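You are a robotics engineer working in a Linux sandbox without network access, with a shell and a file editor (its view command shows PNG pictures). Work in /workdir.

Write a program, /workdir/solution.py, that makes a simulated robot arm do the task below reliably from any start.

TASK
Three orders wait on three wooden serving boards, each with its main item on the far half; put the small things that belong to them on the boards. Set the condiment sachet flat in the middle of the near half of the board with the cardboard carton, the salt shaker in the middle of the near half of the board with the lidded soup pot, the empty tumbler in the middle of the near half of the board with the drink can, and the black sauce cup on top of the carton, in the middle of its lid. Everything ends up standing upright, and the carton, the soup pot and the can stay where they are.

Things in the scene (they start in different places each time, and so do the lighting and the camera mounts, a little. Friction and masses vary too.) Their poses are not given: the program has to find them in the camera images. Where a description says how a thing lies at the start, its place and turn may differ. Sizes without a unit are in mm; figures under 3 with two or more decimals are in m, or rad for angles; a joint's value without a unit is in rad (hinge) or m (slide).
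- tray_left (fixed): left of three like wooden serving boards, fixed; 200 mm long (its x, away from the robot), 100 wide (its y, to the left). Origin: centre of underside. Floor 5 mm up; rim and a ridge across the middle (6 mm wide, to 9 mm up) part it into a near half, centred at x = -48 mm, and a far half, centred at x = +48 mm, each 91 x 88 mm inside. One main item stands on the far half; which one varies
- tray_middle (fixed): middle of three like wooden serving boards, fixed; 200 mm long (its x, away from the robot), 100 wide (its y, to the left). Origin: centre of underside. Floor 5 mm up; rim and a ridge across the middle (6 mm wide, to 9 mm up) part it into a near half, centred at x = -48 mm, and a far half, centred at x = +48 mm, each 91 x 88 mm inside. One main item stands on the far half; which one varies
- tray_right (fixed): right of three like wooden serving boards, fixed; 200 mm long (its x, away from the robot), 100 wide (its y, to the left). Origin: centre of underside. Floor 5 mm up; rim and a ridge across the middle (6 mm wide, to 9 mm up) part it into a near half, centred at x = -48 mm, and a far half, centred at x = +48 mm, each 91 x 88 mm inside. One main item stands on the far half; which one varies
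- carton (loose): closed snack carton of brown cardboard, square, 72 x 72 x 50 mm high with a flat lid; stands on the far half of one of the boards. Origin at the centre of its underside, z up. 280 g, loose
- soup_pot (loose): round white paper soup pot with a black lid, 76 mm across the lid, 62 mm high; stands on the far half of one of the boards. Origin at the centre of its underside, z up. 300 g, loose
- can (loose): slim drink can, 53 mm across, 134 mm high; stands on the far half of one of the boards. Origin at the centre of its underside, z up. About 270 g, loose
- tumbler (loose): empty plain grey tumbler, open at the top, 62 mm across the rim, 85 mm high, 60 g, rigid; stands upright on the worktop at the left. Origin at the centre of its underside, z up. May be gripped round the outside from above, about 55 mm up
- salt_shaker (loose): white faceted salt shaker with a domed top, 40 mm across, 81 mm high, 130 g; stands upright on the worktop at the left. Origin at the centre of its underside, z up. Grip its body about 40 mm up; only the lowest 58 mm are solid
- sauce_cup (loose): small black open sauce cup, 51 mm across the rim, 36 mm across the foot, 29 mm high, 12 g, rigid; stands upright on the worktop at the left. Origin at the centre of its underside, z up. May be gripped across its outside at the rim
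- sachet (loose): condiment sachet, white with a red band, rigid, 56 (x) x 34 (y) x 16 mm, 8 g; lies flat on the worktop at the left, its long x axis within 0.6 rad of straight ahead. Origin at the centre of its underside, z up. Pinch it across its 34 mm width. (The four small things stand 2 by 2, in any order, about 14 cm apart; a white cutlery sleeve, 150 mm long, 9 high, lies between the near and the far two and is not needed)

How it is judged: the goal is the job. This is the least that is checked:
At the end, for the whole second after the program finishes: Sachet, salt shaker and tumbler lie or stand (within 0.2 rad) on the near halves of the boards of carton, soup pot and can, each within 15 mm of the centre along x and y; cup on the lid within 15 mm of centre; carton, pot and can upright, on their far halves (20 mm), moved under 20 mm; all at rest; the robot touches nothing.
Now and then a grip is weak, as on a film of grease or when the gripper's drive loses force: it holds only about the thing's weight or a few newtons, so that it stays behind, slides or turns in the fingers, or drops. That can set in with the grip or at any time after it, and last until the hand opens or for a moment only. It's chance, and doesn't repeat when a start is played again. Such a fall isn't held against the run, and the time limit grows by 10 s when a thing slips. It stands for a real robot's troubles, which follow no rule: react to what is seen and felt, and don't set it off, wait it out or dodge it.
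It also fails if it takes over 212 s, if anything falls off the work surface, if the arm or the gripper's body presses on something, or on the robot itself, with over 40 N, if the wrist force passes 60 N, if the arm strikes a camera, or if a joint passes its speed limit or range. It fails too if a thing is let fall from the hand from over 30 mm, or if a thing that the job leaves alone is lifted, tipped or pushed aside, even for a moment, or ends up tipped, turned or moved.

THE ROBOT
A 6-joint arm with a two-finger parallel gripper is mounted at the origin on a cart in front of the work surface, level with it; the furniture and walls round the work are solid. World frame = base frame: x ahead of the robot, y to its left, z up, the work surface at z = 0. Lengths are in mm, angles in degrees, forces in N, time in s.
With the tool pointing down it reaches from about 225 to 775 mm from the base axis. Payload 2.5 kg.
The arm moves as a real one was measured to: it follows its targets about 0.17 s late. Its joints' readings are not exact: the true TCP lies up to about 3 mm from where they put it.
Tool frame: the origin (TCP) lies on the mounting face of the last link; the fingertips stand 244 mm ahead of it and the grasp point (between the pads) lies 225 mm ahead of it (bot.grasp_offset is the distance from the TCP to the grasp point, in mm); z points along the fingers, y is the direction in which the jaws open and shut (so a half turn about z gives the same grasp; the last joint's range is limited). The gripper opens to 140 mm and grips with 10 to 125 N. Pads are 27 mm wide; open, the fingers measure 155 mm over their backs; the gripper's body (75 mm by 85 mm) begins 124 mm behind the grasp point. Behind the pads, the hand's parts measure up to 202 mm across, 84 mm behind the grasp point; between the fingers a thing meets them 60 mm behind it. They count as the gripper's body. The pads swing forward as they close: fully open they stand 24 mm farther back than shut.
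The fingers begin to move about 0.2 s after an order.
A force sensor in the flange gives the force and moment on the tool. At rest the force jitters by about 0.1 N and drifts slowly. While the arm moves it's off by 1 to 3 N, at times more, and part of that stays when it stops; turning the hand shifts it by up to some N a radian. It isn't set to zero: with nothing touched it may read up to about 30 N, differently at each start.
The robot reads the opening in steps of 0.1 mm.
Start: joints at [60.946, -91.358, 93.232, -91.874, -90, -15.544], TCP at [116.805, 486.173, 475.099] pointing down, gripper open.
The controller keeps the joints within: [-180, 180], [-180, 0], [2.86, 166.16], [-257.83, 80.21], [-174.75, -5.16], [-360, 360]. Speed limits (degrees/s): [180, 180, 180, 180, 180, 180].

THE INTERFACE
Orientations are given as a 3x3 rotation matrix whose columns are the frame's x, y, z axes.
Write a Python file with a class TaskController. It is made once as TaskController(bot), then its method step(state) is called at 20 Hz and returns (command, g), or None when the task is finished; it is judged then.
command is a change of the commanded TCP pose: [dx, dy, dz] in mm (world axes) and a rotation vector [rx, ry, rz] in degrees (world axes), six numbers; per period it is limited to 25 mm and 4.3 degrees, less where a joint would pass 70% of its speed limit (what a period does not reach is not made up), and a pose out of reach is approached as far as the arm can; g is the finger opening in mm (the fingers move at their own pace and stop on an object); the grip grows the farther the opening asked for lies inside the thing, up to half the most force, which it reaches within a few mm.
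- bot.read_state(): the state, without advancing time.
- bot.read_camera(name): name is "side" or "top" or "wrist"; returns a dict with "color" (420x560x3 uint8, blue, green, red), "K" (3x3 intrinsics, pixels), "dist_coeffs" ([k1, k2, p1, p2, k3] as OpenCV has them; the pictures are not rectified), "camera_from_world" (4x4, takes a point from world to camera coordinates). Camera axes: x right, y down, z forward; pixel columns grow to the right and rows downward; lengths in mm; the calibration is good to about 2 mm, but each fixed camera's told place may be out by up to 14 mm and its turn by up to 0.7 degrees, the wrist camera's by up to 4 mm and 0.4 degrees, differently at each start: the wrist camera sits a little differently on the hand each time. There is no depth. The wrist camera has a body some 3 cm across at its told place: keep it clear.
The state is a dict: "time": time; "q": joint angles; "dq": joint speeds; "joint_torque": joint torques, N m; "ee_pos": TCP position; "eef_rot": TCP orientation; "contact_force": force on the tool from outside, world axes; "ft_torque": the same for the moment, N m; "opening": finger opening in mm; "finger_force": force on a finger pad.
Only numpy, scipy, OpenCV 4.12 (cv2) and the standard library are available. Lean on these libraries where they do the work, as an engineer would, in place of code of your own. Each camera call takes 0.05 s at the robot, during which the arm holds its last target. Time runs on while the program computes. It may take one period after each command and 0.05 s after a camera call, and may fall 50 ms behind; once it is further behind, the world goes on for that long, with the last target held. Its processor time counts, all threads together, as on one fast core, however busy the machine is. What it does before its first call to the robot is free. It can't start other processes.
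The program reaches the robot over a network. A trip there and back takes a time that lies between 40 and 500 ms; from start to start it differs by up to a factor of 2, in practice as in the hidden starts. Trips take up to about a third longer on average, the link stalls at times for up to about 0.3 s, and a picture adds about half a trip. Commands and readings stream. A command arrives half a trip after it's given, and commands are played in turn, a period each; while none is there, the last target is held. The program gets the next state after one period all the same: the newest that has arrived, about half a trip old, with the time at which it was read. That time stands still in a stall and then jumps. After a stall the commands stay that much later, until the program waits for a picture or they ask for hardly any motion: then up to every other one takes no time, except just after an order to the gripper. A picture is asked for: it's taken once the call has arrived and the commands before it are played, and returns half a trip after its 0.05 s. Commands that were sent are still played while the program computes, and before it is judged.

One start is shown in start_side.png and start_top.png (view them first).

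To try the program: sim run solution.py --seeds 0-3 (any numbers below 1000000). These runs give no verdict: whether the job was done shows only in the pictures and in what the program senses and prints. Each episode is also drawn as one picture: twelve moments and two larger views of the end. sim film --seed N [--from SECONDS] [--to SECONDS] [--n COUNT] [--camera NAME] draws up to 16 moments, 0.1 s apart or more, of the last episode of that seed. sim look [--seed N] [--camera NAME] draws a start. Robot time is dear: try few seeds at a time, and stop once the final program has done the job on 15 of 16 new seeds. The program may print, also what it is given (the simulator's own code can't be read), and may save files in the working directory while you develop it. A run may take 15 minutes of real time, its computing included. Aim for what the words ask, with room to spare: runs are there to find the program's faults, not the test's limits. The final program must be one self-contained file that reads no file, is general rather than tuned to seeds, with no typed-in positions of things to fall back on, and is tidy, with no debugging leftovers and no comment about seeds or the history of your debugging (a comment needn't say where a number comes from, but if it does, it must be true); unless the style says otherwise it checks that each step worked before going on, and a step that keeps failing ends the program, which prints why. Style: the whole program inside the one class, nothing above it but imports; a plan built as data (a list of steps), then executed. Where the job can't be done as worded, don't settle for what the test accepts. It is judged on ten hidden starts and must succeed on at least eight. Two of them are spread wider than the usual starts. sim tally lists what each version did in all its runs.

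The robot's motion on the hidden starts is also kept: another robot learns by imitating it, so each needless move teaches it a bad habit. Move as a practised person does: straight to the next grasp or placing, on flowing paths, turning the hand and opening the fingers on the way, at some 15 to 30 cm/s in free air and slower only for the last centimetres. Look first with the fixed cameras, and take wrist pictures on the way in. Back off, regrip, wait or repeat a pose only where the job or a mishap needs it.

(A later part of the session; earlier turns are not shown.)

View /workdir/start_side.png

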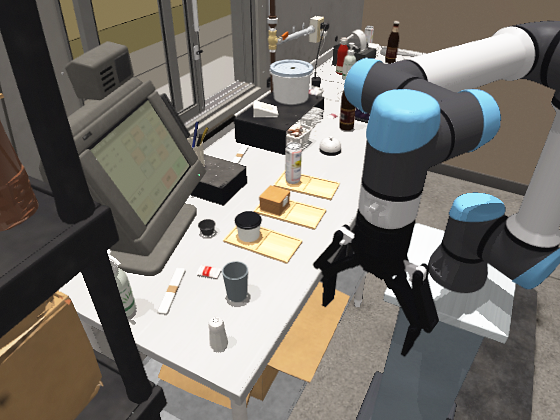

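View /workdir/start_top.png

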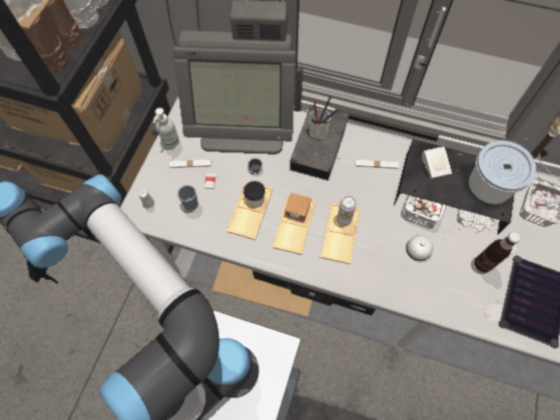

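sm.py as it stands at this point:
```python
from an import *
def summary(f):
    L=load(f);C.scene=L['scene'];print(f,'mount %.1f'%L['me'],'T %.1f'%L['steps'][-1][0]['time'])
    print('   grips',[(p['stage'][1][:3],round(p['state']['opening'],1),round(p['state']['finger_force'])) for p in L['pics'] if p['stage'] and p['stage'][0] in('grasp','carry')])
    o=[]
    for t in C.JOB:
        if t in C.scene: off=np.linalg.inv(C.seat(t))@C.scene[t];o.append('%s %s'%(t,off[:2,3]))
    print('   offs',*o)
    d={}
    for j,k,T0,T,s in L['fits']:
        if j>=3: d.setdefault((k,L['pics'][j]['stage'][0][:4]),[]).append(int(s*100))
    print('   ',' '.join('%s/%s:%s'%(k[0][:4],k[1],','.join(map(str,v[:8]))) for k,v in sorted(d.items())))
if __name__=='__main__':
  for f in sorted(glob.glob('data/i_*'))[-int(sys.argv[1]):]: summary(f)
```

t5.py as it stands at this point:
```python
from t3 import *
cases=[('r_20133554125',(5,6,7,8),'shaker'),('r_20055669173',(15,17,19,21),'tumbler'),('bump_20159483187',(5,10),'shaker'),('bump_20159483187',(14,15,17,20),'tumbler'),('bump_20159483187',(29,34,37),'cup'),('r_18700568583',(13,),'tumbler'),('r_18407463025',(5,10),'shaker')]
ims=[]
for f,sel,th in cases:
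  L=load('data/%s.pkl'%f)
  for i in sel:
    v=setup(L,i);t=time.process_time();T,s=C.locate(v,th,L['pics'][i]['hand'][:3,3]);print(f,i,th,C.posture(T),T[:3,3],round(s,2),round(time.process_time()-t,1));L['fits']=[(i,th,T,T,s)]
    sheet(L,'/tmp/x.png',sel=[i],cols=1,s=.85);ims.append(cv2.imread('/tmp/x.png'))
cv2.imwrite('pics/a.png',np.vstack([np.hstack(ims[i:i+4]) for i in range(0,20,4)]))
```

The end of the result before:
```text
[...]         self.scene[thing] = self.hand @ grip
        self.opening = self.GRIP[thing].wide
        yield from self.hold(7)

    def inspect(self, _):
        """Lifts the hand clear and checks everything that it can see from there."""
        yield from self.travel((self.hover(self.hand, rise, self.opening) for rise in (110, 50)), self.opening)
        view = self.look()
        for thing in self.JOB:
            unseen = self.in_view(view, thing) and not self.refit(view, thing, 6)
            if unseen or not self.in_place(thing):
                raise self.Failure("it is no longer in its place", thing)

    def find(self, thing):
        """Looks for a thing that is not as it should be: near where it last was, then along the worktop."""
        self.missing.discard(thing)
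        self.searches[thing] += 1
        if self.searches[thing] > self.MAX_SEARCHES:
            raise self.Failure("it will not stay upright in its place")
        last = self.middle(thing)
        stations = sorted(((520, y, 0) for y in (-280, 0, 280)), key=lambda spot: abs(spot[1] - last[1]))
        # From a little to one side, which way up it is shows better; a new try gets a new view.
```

```bash
cd /workdir && sim run solution.py --seeds 100-103
```

```text
seed 100: ran (39.66 s, 1.27 s of it while the program computed)
  peaks (forces smoothed over 0.04 s; joint_speed as a share of its limit): {'wrist_N': 8.15, 'joint_speed': 0.51}
  printed:
    Done: all four things are in place.
seed 101: ran (43.06 s, 1.33 s of it while the program computed)
  peaks (forces smoothed over 0.04 s; joint_speed as a share of its limit): {'wrist_N': 7.97, 'joint_speed': 0.52}
  printed:
    Done: all four things are in place.
seed 102: ran (43.81 s, 1.01 s of it while the program computed)
  peaks (forces smoothed over 0.04 s; joint_speed as a share of its limit): {'wrist_N': 8.95, 'joint_speed': 0.51}
  printed:
    Done: all four things are in place.
seed 103: ran (42.53 s, 1.11 s of it while the program computed)
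  peaks (forces smoothed over 0.04 s; joint_speed as a share of its limit): {'wrist_N': 7.81, 'joint_speed': 0.52}
  printed:
    Done: all four things are in place.
seed 100 drawn, picture: /workdir/pics/film_52_100.png
seed 101 drawn, picture: /workdir/pics/film_52_101.png
seed 102 drawn, picture: /workdir/pics/film_52_102.png
seed 103 drawn, picture: /workdir/pics/film_52_103.png
4 run
```

```bash
cd /workdir && cat > ends.py <<'E'
import sys,cv2,glob,numpy as np
ims=[]
for s in sys.argv[1:]:
    im=cv2.imread(sorted(glob.glob(f'pics/film_*_{s}.png'),key=lambda f:int(f.split('_')[1]))[-1])[675:]
    im=np.hstack([im[:,:600],cv2.resize(im[150:330,730:1050],(800,450),interpolation=cv2.INTER_CUBIC)]);cv2.putText(im,s,(200,30),0,1,(0,0,255),2);ims.append(im)
cv2.imwrite('pics/a.png',np.vstack(ims))
E
python3 ends.py 100 101 102 103
```

View /workdir/pics/a.png

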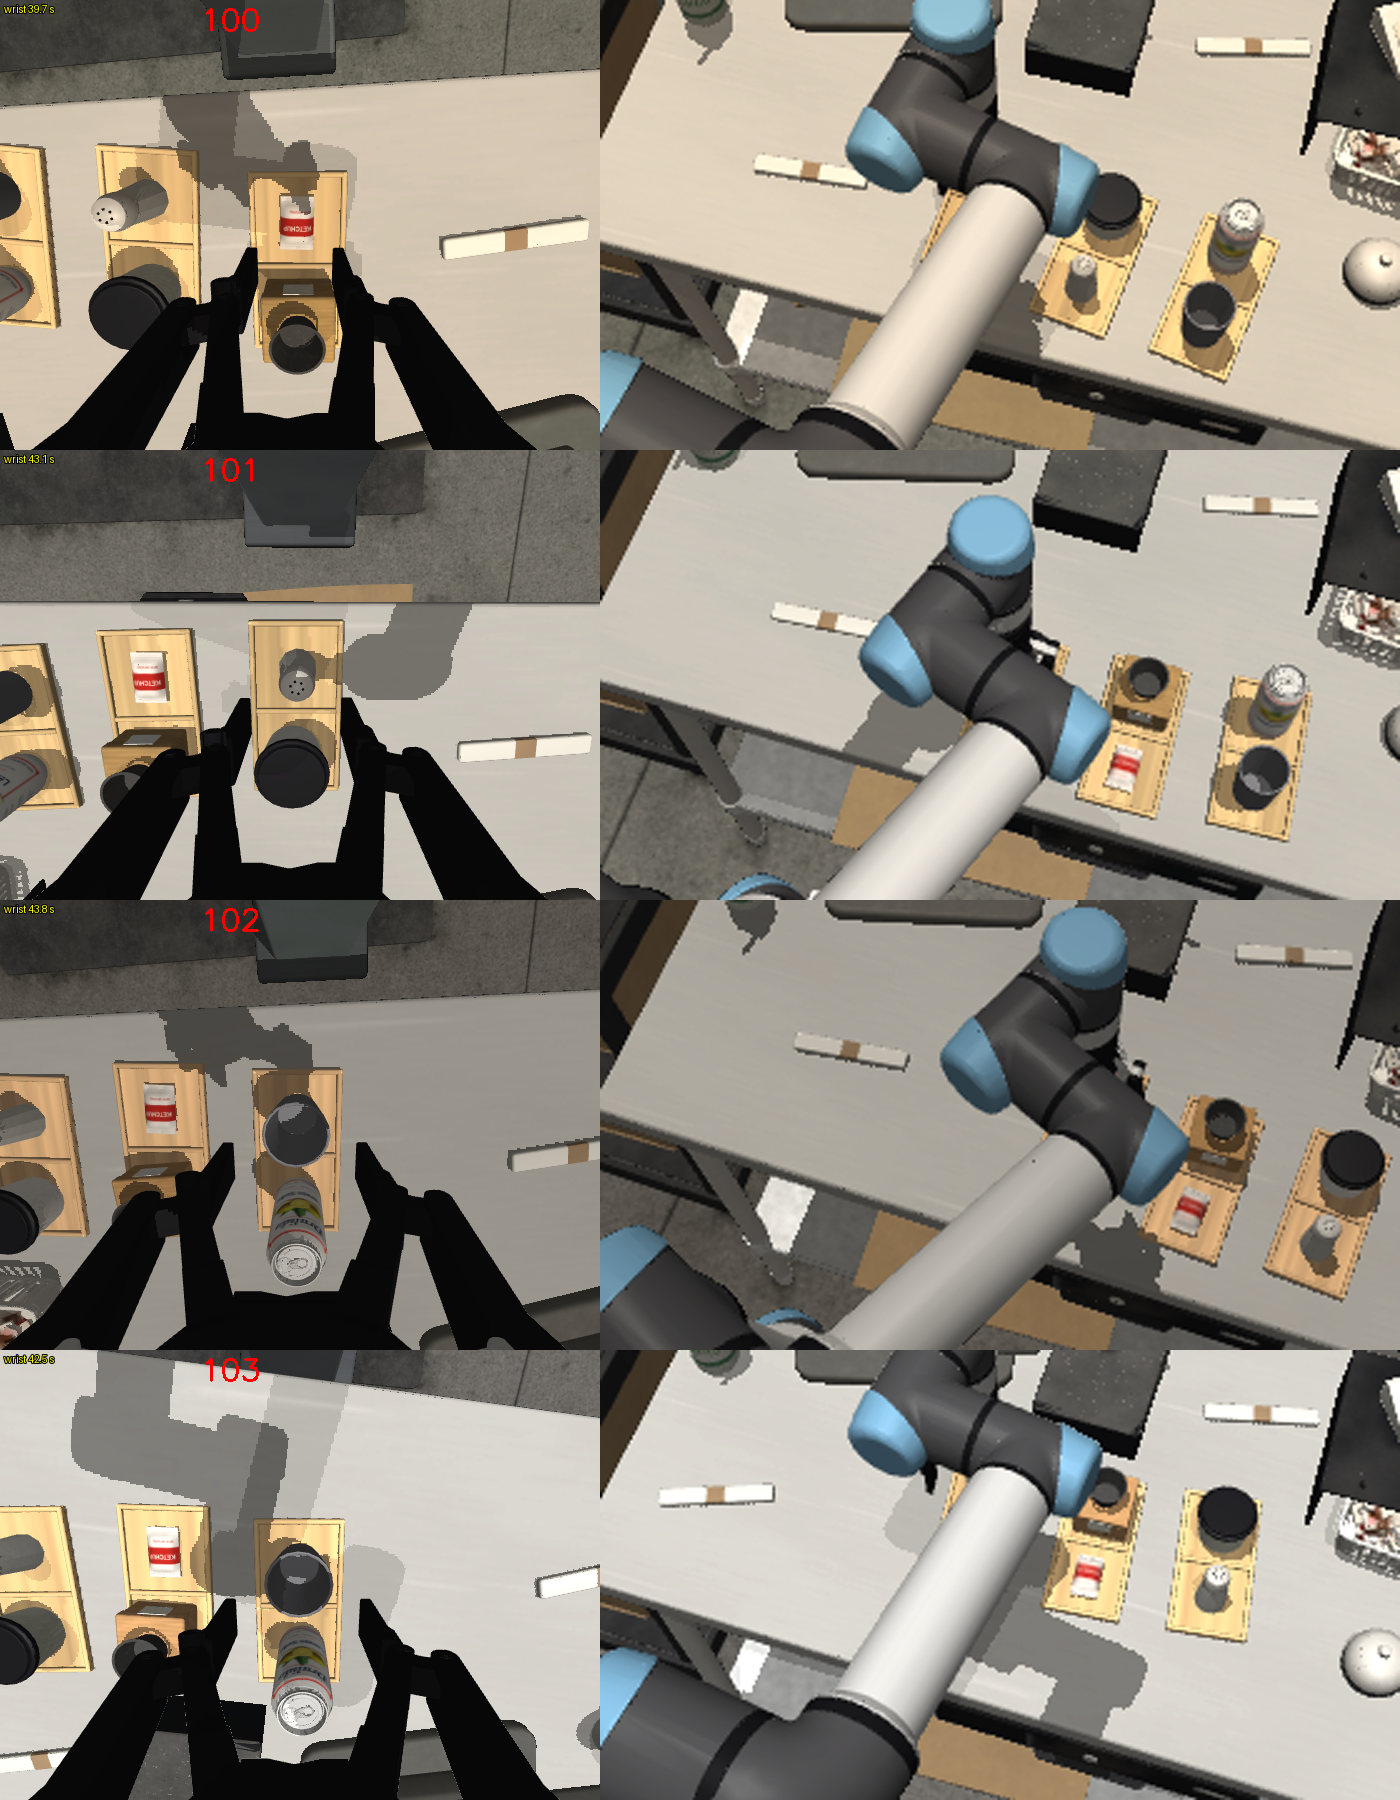

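```bash
cd /workdir && sim run solution.py --seeds 104-107 | grep -v drawn; python3 ends.py 104 105 106 107
```

View /workdir/pics/a.png

```text
seed 104: ran (40.01 s, 0.99 s of it while the program computed)
  peaks (forces smoothed over 0.04 s; joint_speed as a share of its limit): {'wrist_N': 23.37, 'joint_speed': 0.55}
  printed:
    the shaker has moved in the fingers
    Done: all four things are in place.
seed 105: ran (43.02 s, 1.25 s of it while the program computed)
  peaks (forces smoothed over 0.04 s; joint_speed as a share of its limit): {'wrist_N': 9.65, 'joint_speed': 0.31}
  printed:
    Done: all four things are in place.
seed 106: ran (57.22 s, 3.74 s of it while the program computed)
  peaks (forces smoothed over 0.04 s; joint_speed as a share of its limit): {'wrist_N': 7.43, 'joint_speed': 0.57}
  printed:
    carry (cup) failed: it slipped out of the fingers
    carry (cup) failed: it slipped out of the fingers
    Done: all four things are in place.
seed 107: ran (43.93 s, 1.36 s of it while the program computed)
  peaks (forces smoothed over 0.04 s; joint_speed as a share of its limit): {'wrist_N': 9.49, 'joint_speed': 0.51}
  printed:
    Done: all four things are in place.
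4 run
```

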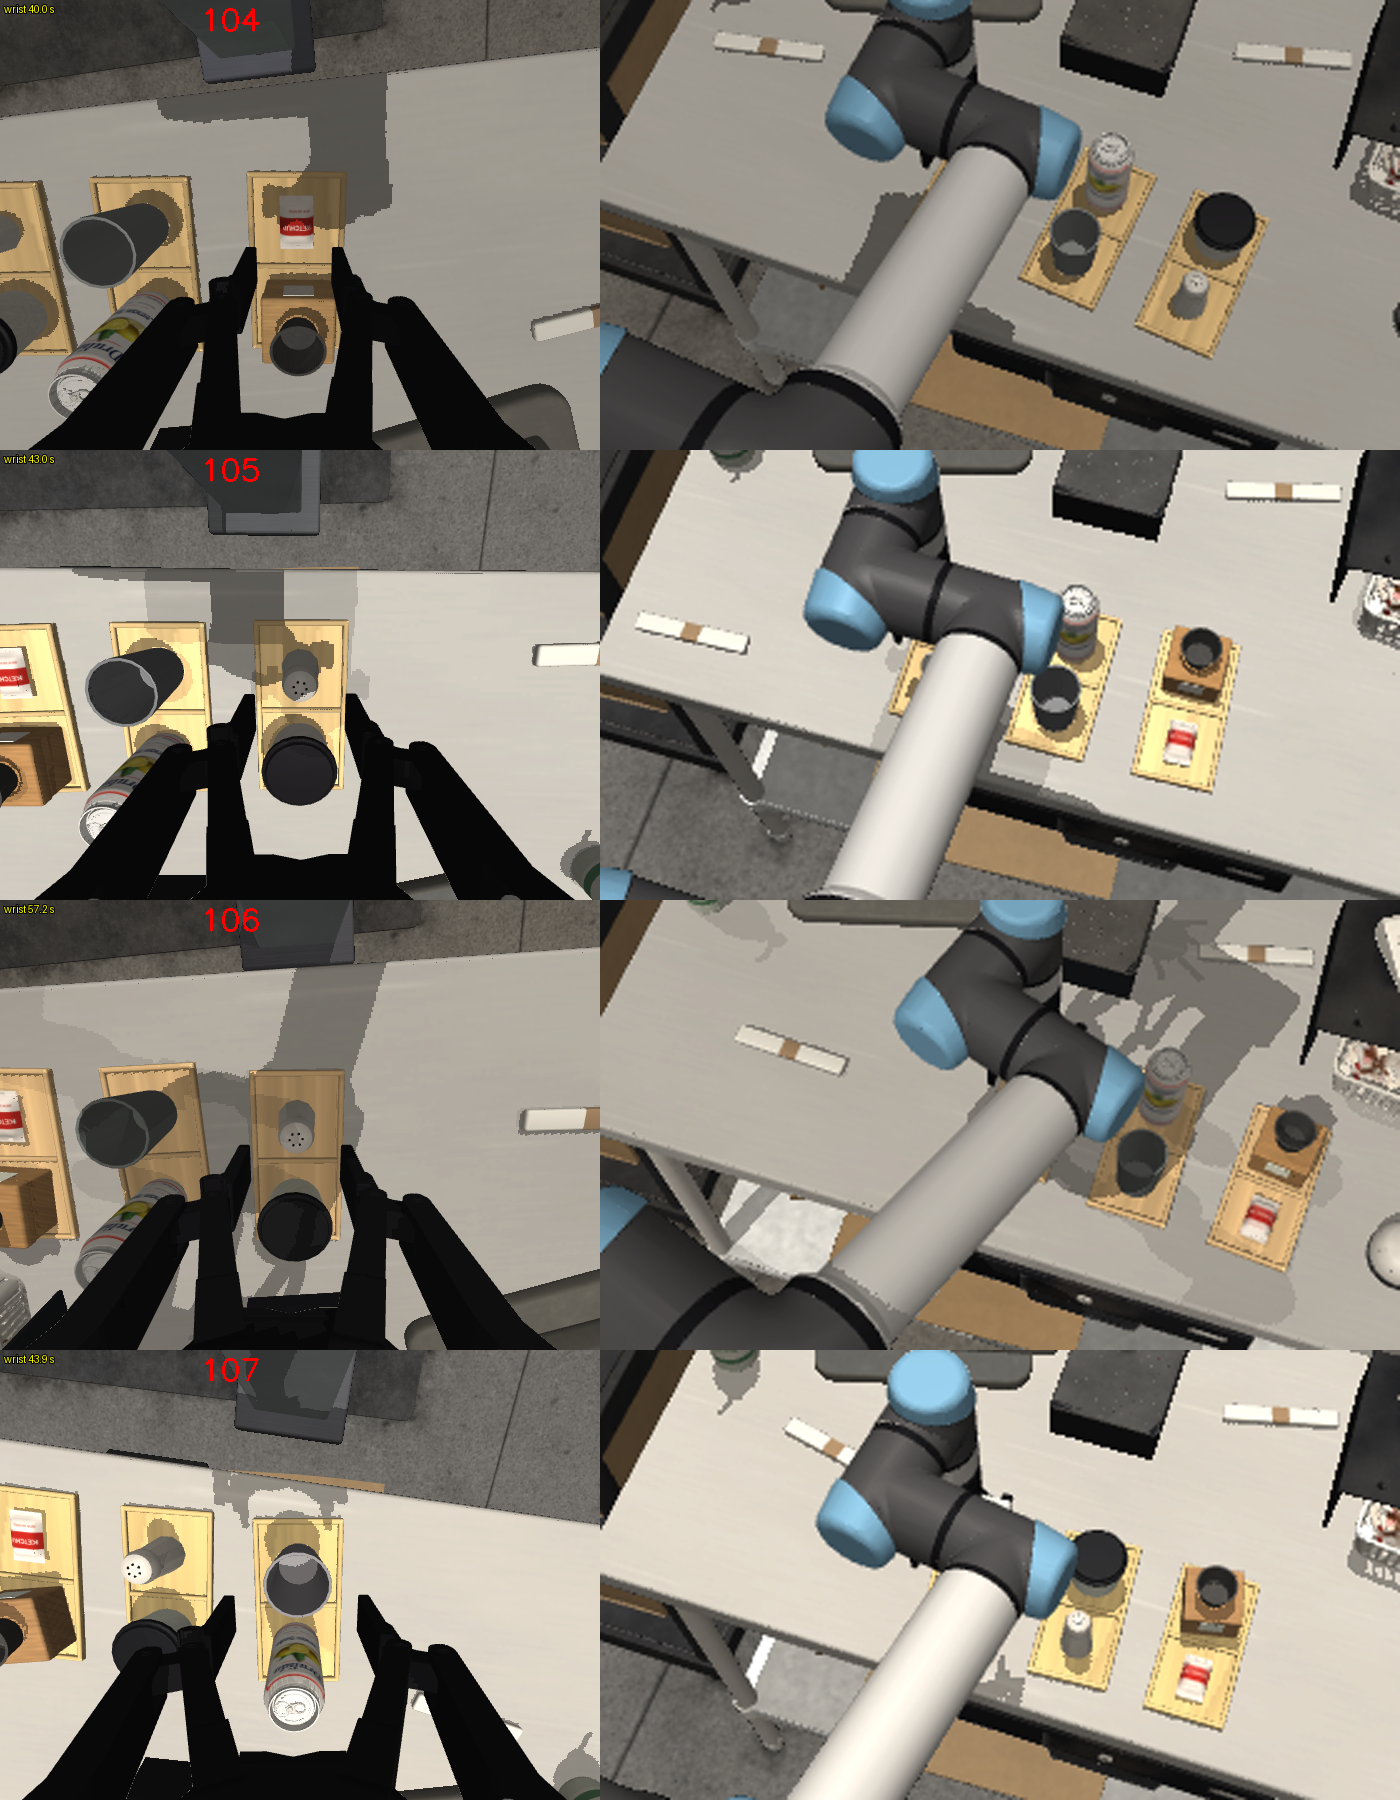

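```bash
cd /workdir && sim film --seed 106 --from 3 --to 26 --n 16 --camera wrist; sim film --seed 104 --from 4 --to 14 --n 12 --camera wrist; sim tally | tail -3
```

```text
picture: /workdir/pics/part_3_106.png
picture: /workdir/pics/part_4_104.png
version 13, drop.py: 1 runs, on seeds 22; peak wrist force 12 N, highest fall 27 mm, largest shift of a thing to be left alone 0 mm
version 14, drop.py: 1 runs, on seeds 23; peak wrist force 9 N, highest fall 74 mm, largest shift of a thing to be left alone 0 mm
version 15, solution.py as it stands: 8 runs, on seeds 100-107; peak wrist force 23 N, highest fall 0 mm, largest shift of a thing to be left alone 0 mm
```

View /workdir/pics/part_3_106.png

View /workdir/pics/part_4_104.png

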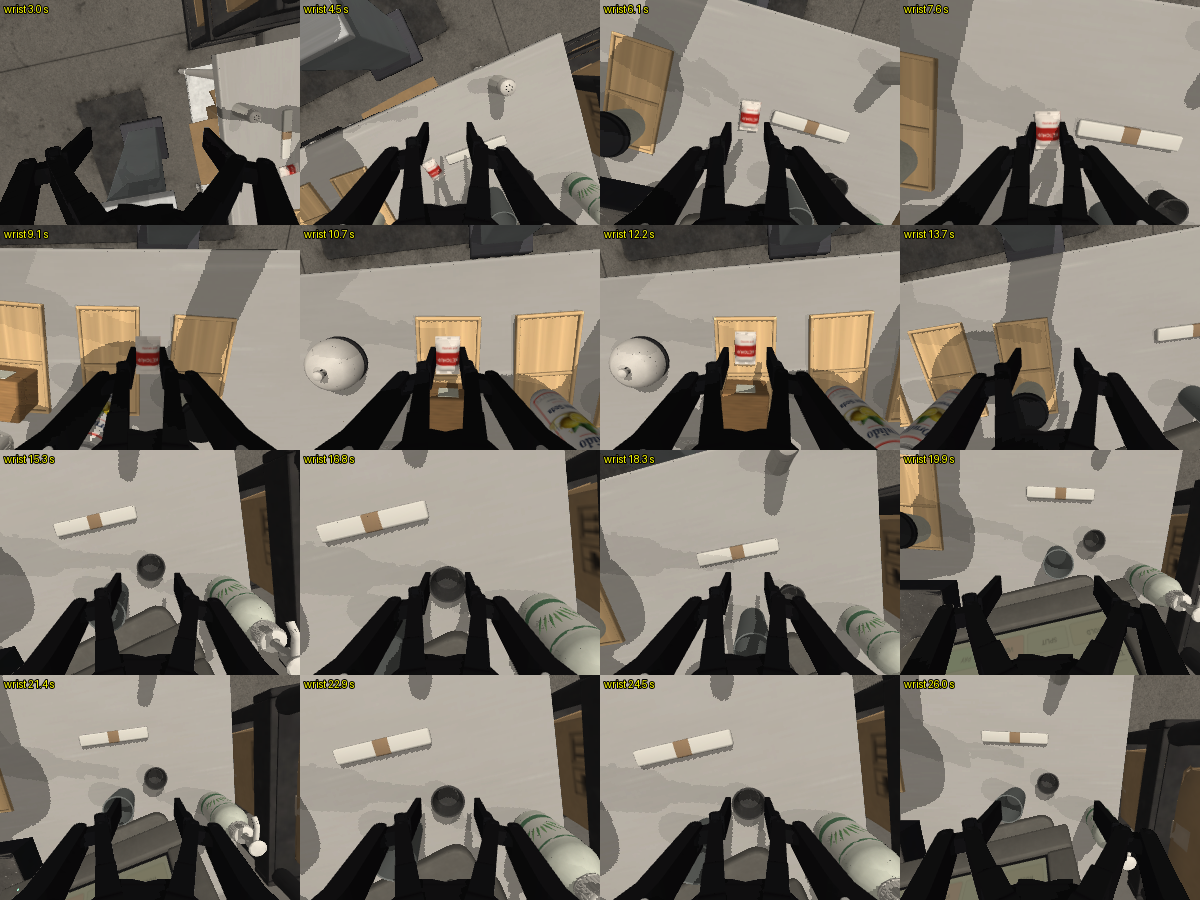

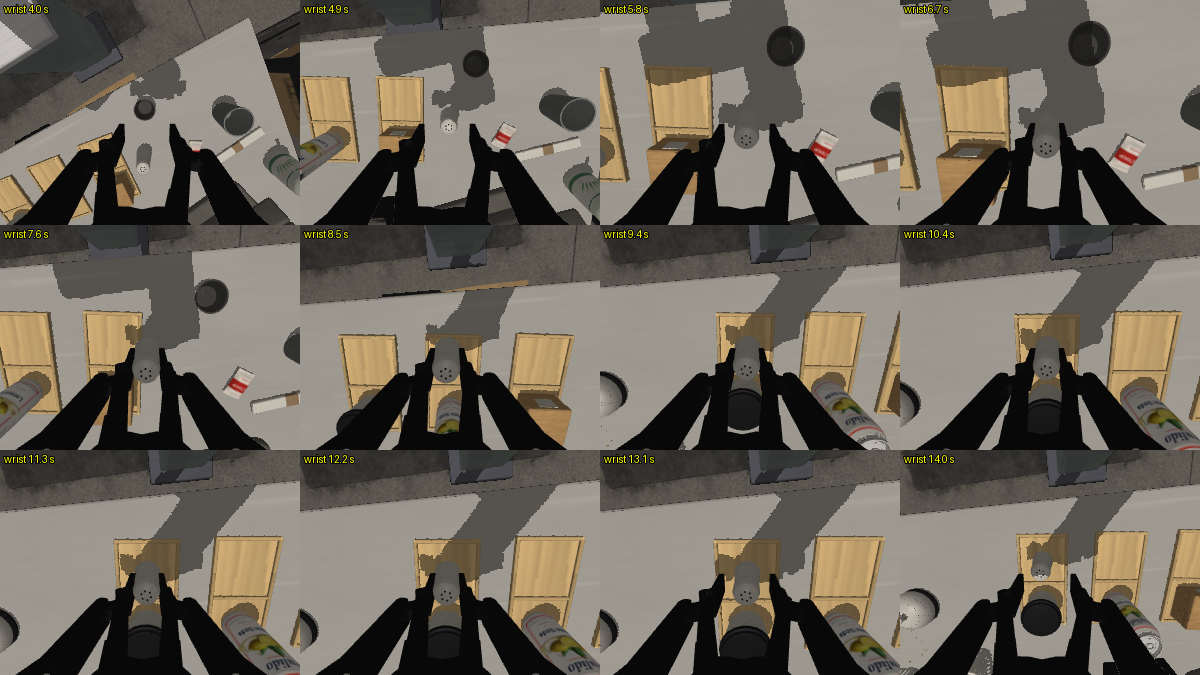

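```bash
cd /workdir && sim run dev.py --seeds 106 | grep -v drawn; OMP_NUM_THREADS=1 python3 sm.py 1
```

```text
seed 106: ran (43.18 s, 0.75 s of it while the program computed)
  peaks (forces smoothed over 0.04 s; joint_speed as a share of its limit): {'wrist_N': 7.53, 'joint_speed': 0.58}
  printed:
    /workdir/data/i_23104057957.pkl
    Done: all four things are in place.
1 run
data/i_23104057957.pkl mount -0.4 T 41.0
   grips [('sac', 32.4, 26), ('sac', 32.4, 26), ('cup', 47.1, 29), ('cup', 47.1, 29), ('tum', 60.2, 47), ('tum', 60.2, 47), ('sha', 32.5, 41), ('sha', 32.4, 40)]
   offs sachet [-0.8 -1.1] shaker [ 2.2 -0.8] tumbler [-1.4 -1.3] cup [ 0.4 -0.4]
    boar/carr:63,58,74,67,66 boar/set_:58,69,55 can/carr:34 cart/carr:31 cart/set_:39 cup/appr:62 cup/carr:64 cup/gras:63 cup/set_:61 sach/appr:58 sach/carr:42 sach/gras:41 sach/set_:48 shak/appr:39 shak/carr:39 shak/gras:37 shak/insp:44 shak/set_:39 slee/appr:34 tumb/appr:60 tumb/carr:62 tumb/gras:67 tumb/insp:66 tumb/set_:64
```

```bash
cd /workdir && sim run solution.py --seeds 108-111 | grep -v drawn; python3 ends.py 108 109 110 111
```

View /workdir/pics/a.png

```text
seed 108: ran (39.97 s, 0.81 s of it while the program computed)
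  peaks (forces smoothed over 0.04 s; joint_speed as a share of its limit): {'wrist_N': 10.45, 'joint_speed': 0.59}
  printed:
    Done: all four things are in place.
seed 109: ran (36.73 s, 0.76 s of it while the program computed)
  peaks (forces smoothed over 0.04 s; joint_speed as a share of its limit): {'wrist_N': 8.16, 'joint_speed': 0.57}
  printed:
    Done: all four things are in place.
seed 110: ran (42.57 s, 1.1 s of it while the program computed)
  peaks (forces smoothed over 0.04 s; joint_speed as a share of its limit): {'wrist_N': 7.77, 'joint_speed': 0.51}
  printed:
    Done: all four things are in place.
seed 111: ran (42.29 s, 1.0 s of it while the program computed)
  peaks (forces smoothed over 0.04 s; joint_speed as a share of its limit): {'wrist_N': 8.16, 'joint_speed': 0.57}
  printed:
    Done: all four things are in place.
4 run
```

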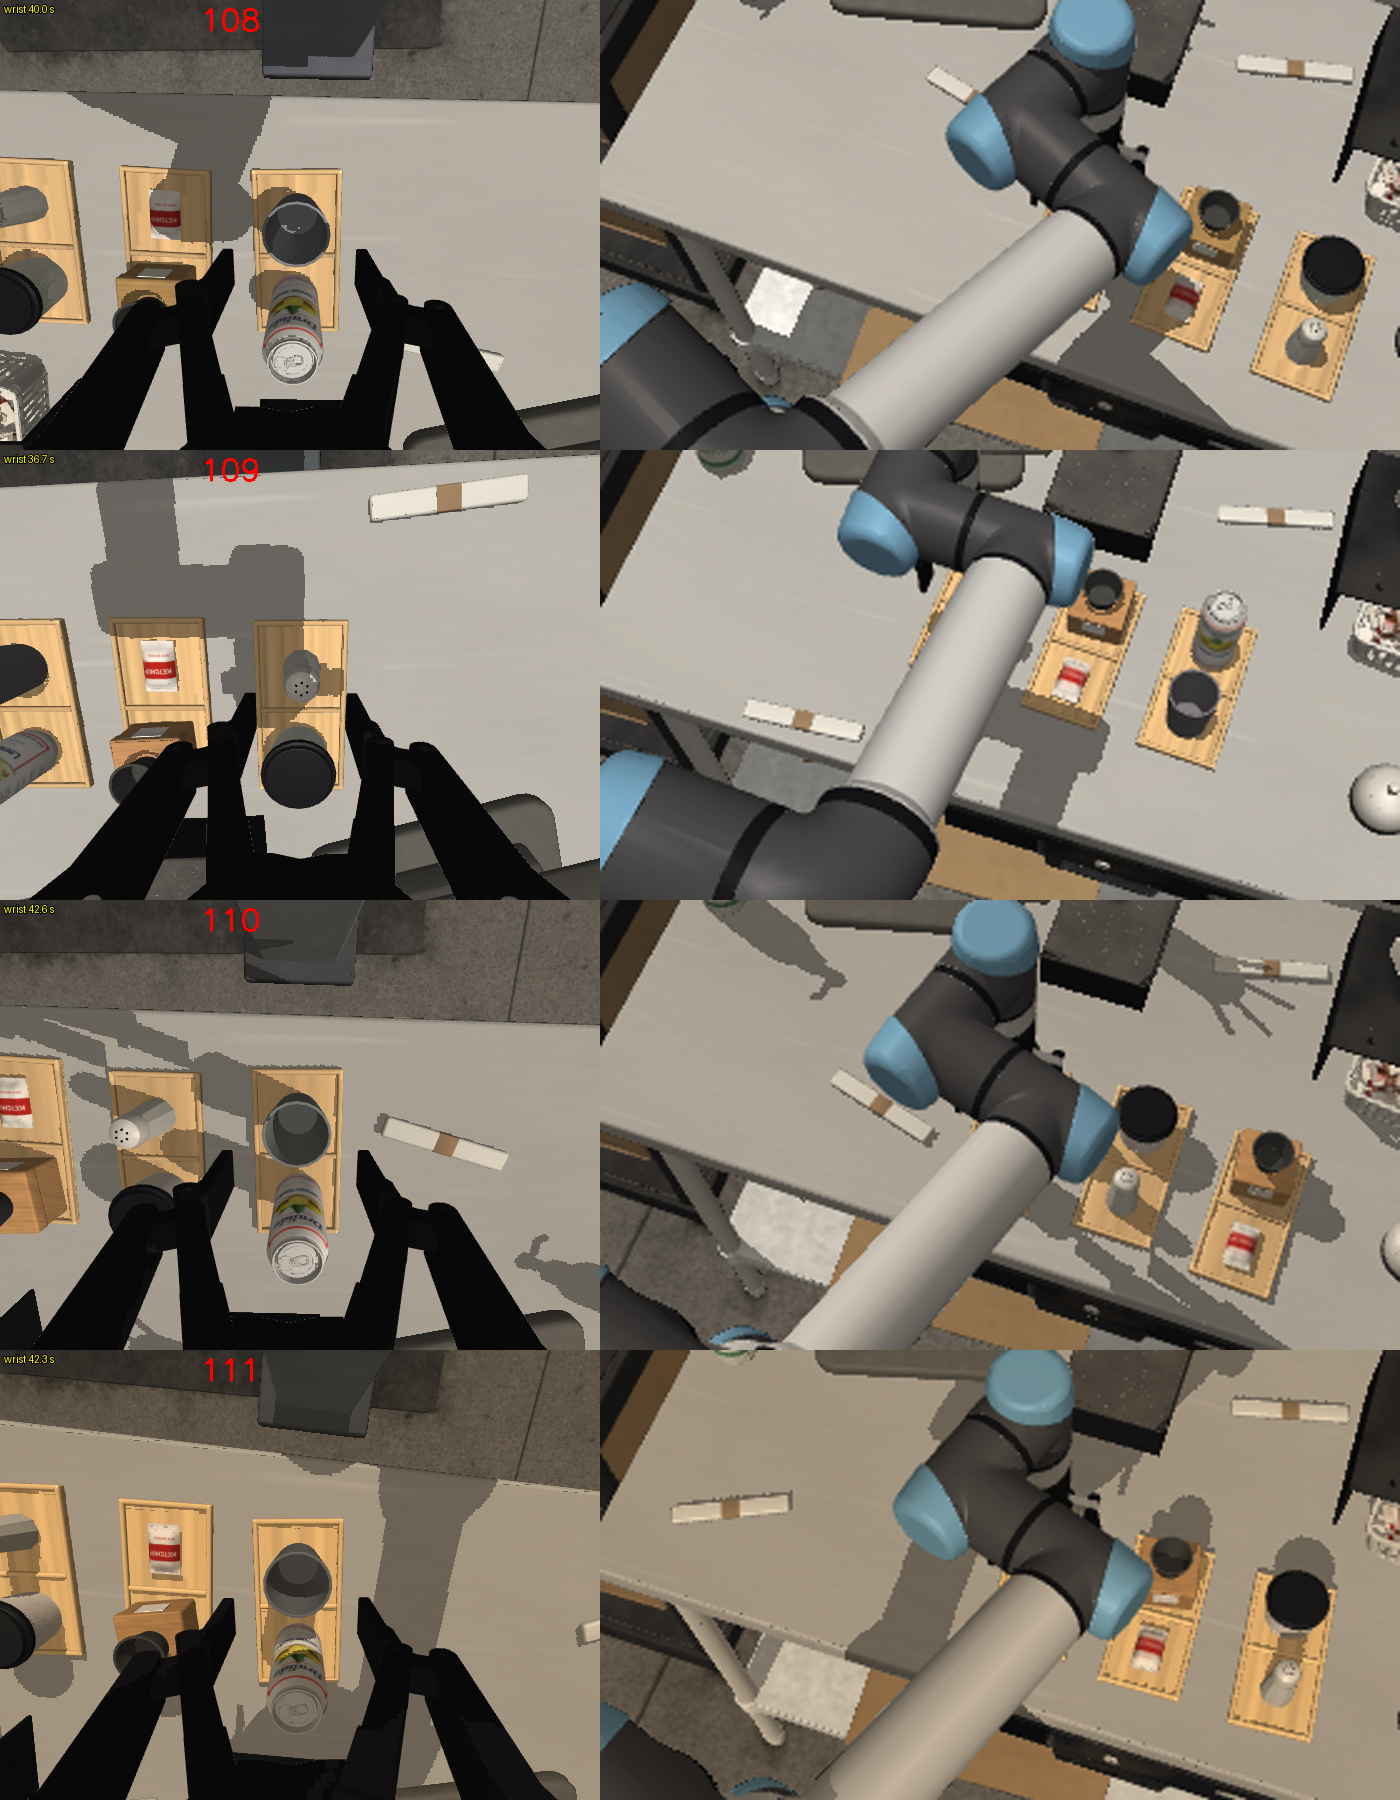

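```bash
cd /workdir && sim run solution.py --seeds 112-115 | grep -v drawn; python3 ends.py 112 113 114 115; sim tally | tail -7
```

View /workdir/pics/a.png

```text
seed 112: ran (42.81 s, 1.12 s of it while the program computed)
  peaks (forces smoothed over 0.04 s; joint_speed as a share of its limit): {'wrist_N': 10.52, 'joint_speed': 0.55}
  printed:
    Done: all four things are in place.
seed 113: ran (44.05 s, 1.15 s of it while the program computed)
  peaks (forces smoothed over 0.04 s; joint_speed as a share of its limit): {'wrist_N': 23.2, 'joint_speed': 0.44}
  printed:
    the tumbler has moved in the fingers
    Done: all four things are in place.
seed 114: ran (38.45 s, 0.85 s of it while the program computed)
  peaks (forces smoothed over 0.04 s; joint_speed as a share of its limit): {'wrist_N': 7.75, 'joint_speed': 0.59}
  printed:
    Done: all four things are in place.
seed 115: ran (41.18 s, 1.05 s of it while the program computed)
  peaks (forces smoothed over 0.04 s; joint_speed as a share of its limit): {'wrist_N': 21.22, 'joint_speed': 0.47}
  printed:
    Done: all four things are in place.
4 run
version 10, dev.py: 8 runs, on seeds 8-15; peak wrist force 10 N, highest fall 0 mm, largest shift of a thing to be left alone 0 mm
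version 11, drop.py: 1 runs, on seeds 20; peak wrist force 12 N, highest fall 45 mm, largest shift of a thing to be left alone 0 mm
version 12, drop.py: 1 runs, on seeds 21; peak wrist force 10 N, highest fall 21 mm, largest shift of a thing to be left alone 0 mm
version 13, drop.py: 1 runs, on seeds 22; peak wrist force 12 N, highest fall 27 mm, largest shift of a thing to be left alone 0 mm
version 14, drop.py: 1 runs, on seeds 23; peak wrist force 9 N, highest fall 74 mm, largest shift of a thing to be left alone 0 mm
version 15, solution.py as it stands: 16 runs, on seeds 100-115; peak wrist force 23 N, highest fall 0 mm, largest shift of a thing to be left alone 0 mm
version 16, dev.py: 1 runs, on seeds 106; peak wrist force 8 N, highest fall 0 mm, largest shift of a thing to be left alone 0 mm
```

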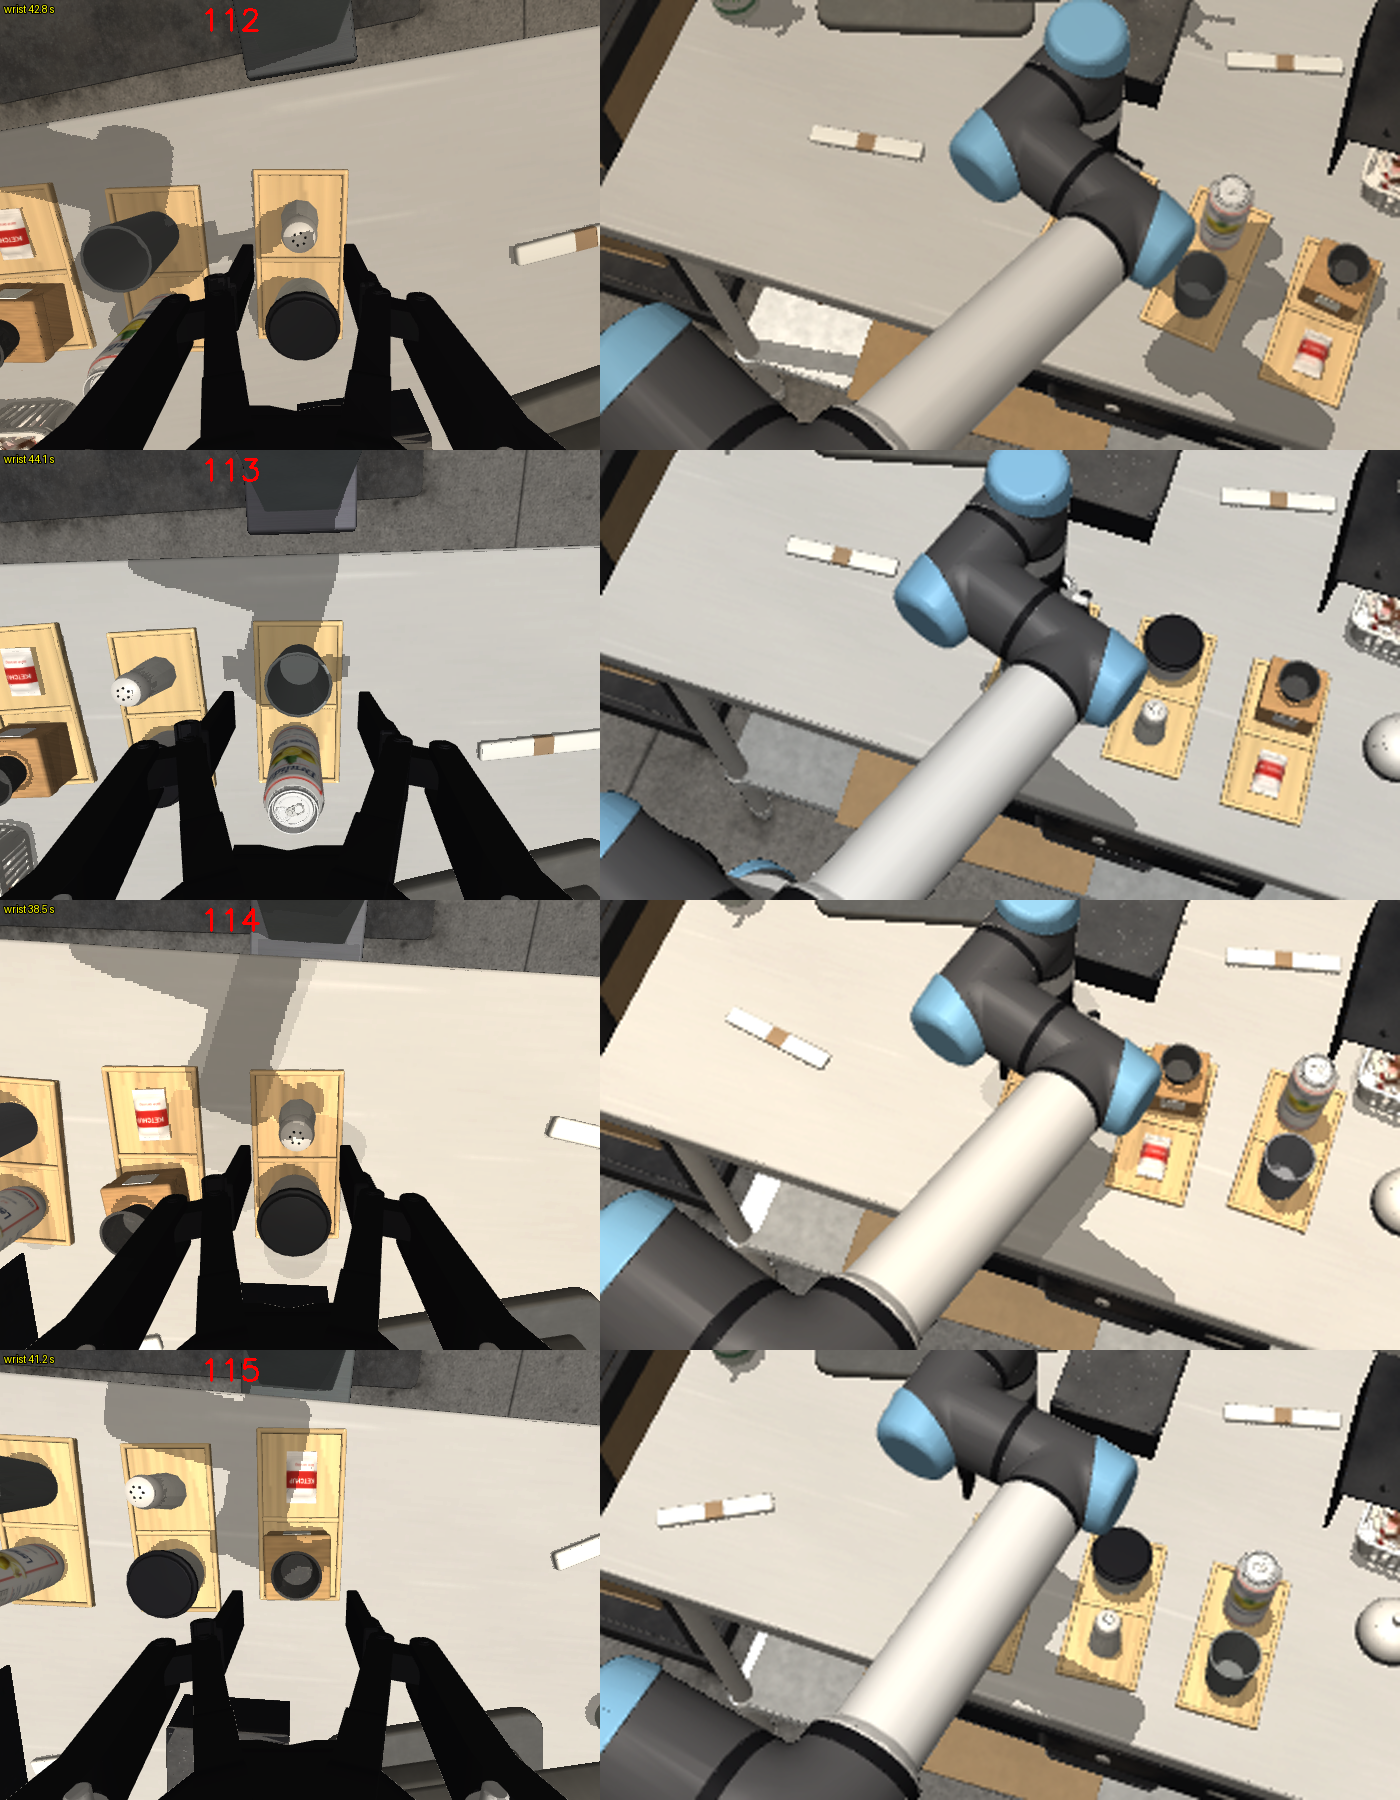

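```bash
cd /workdir && sim film --seed 115 --from 4 --to 41 --n 16 --camera wrist; grep -n -i "seed\|debug\|open(\|pickle" solution.py; head -9 solution.py; grep -c "^[^ ]" solution.py
```

View /workdir/pics/part_5_115.png

```text
picture: /workdir/pics/part_5_115.png
import itertools
from collections import Counter, namedtuple

import cv2
import numpy as np
from scipy.interpolate import BSpline
from scipy.optimize import linear_sum_assignment
from scipy.spatial.transform import Rotation, Slerp

8
```

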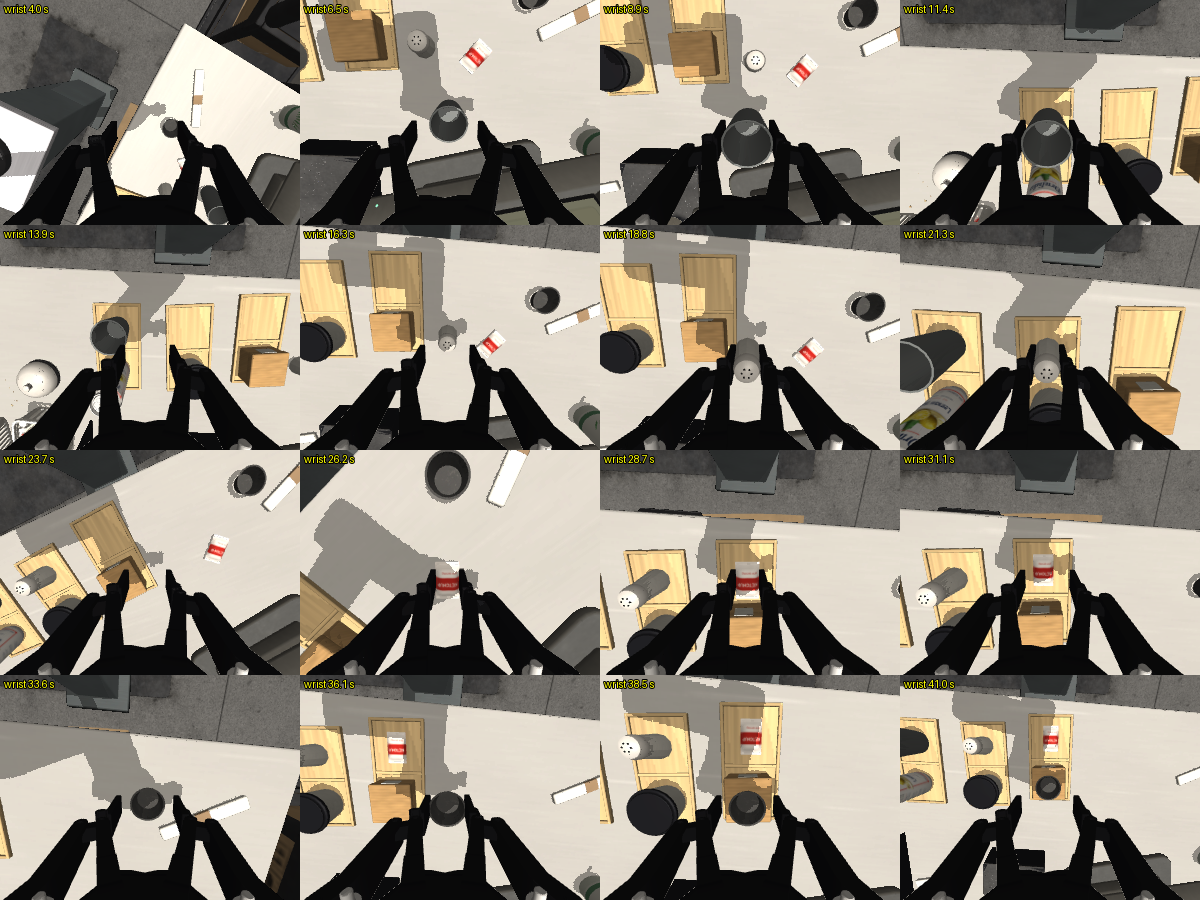

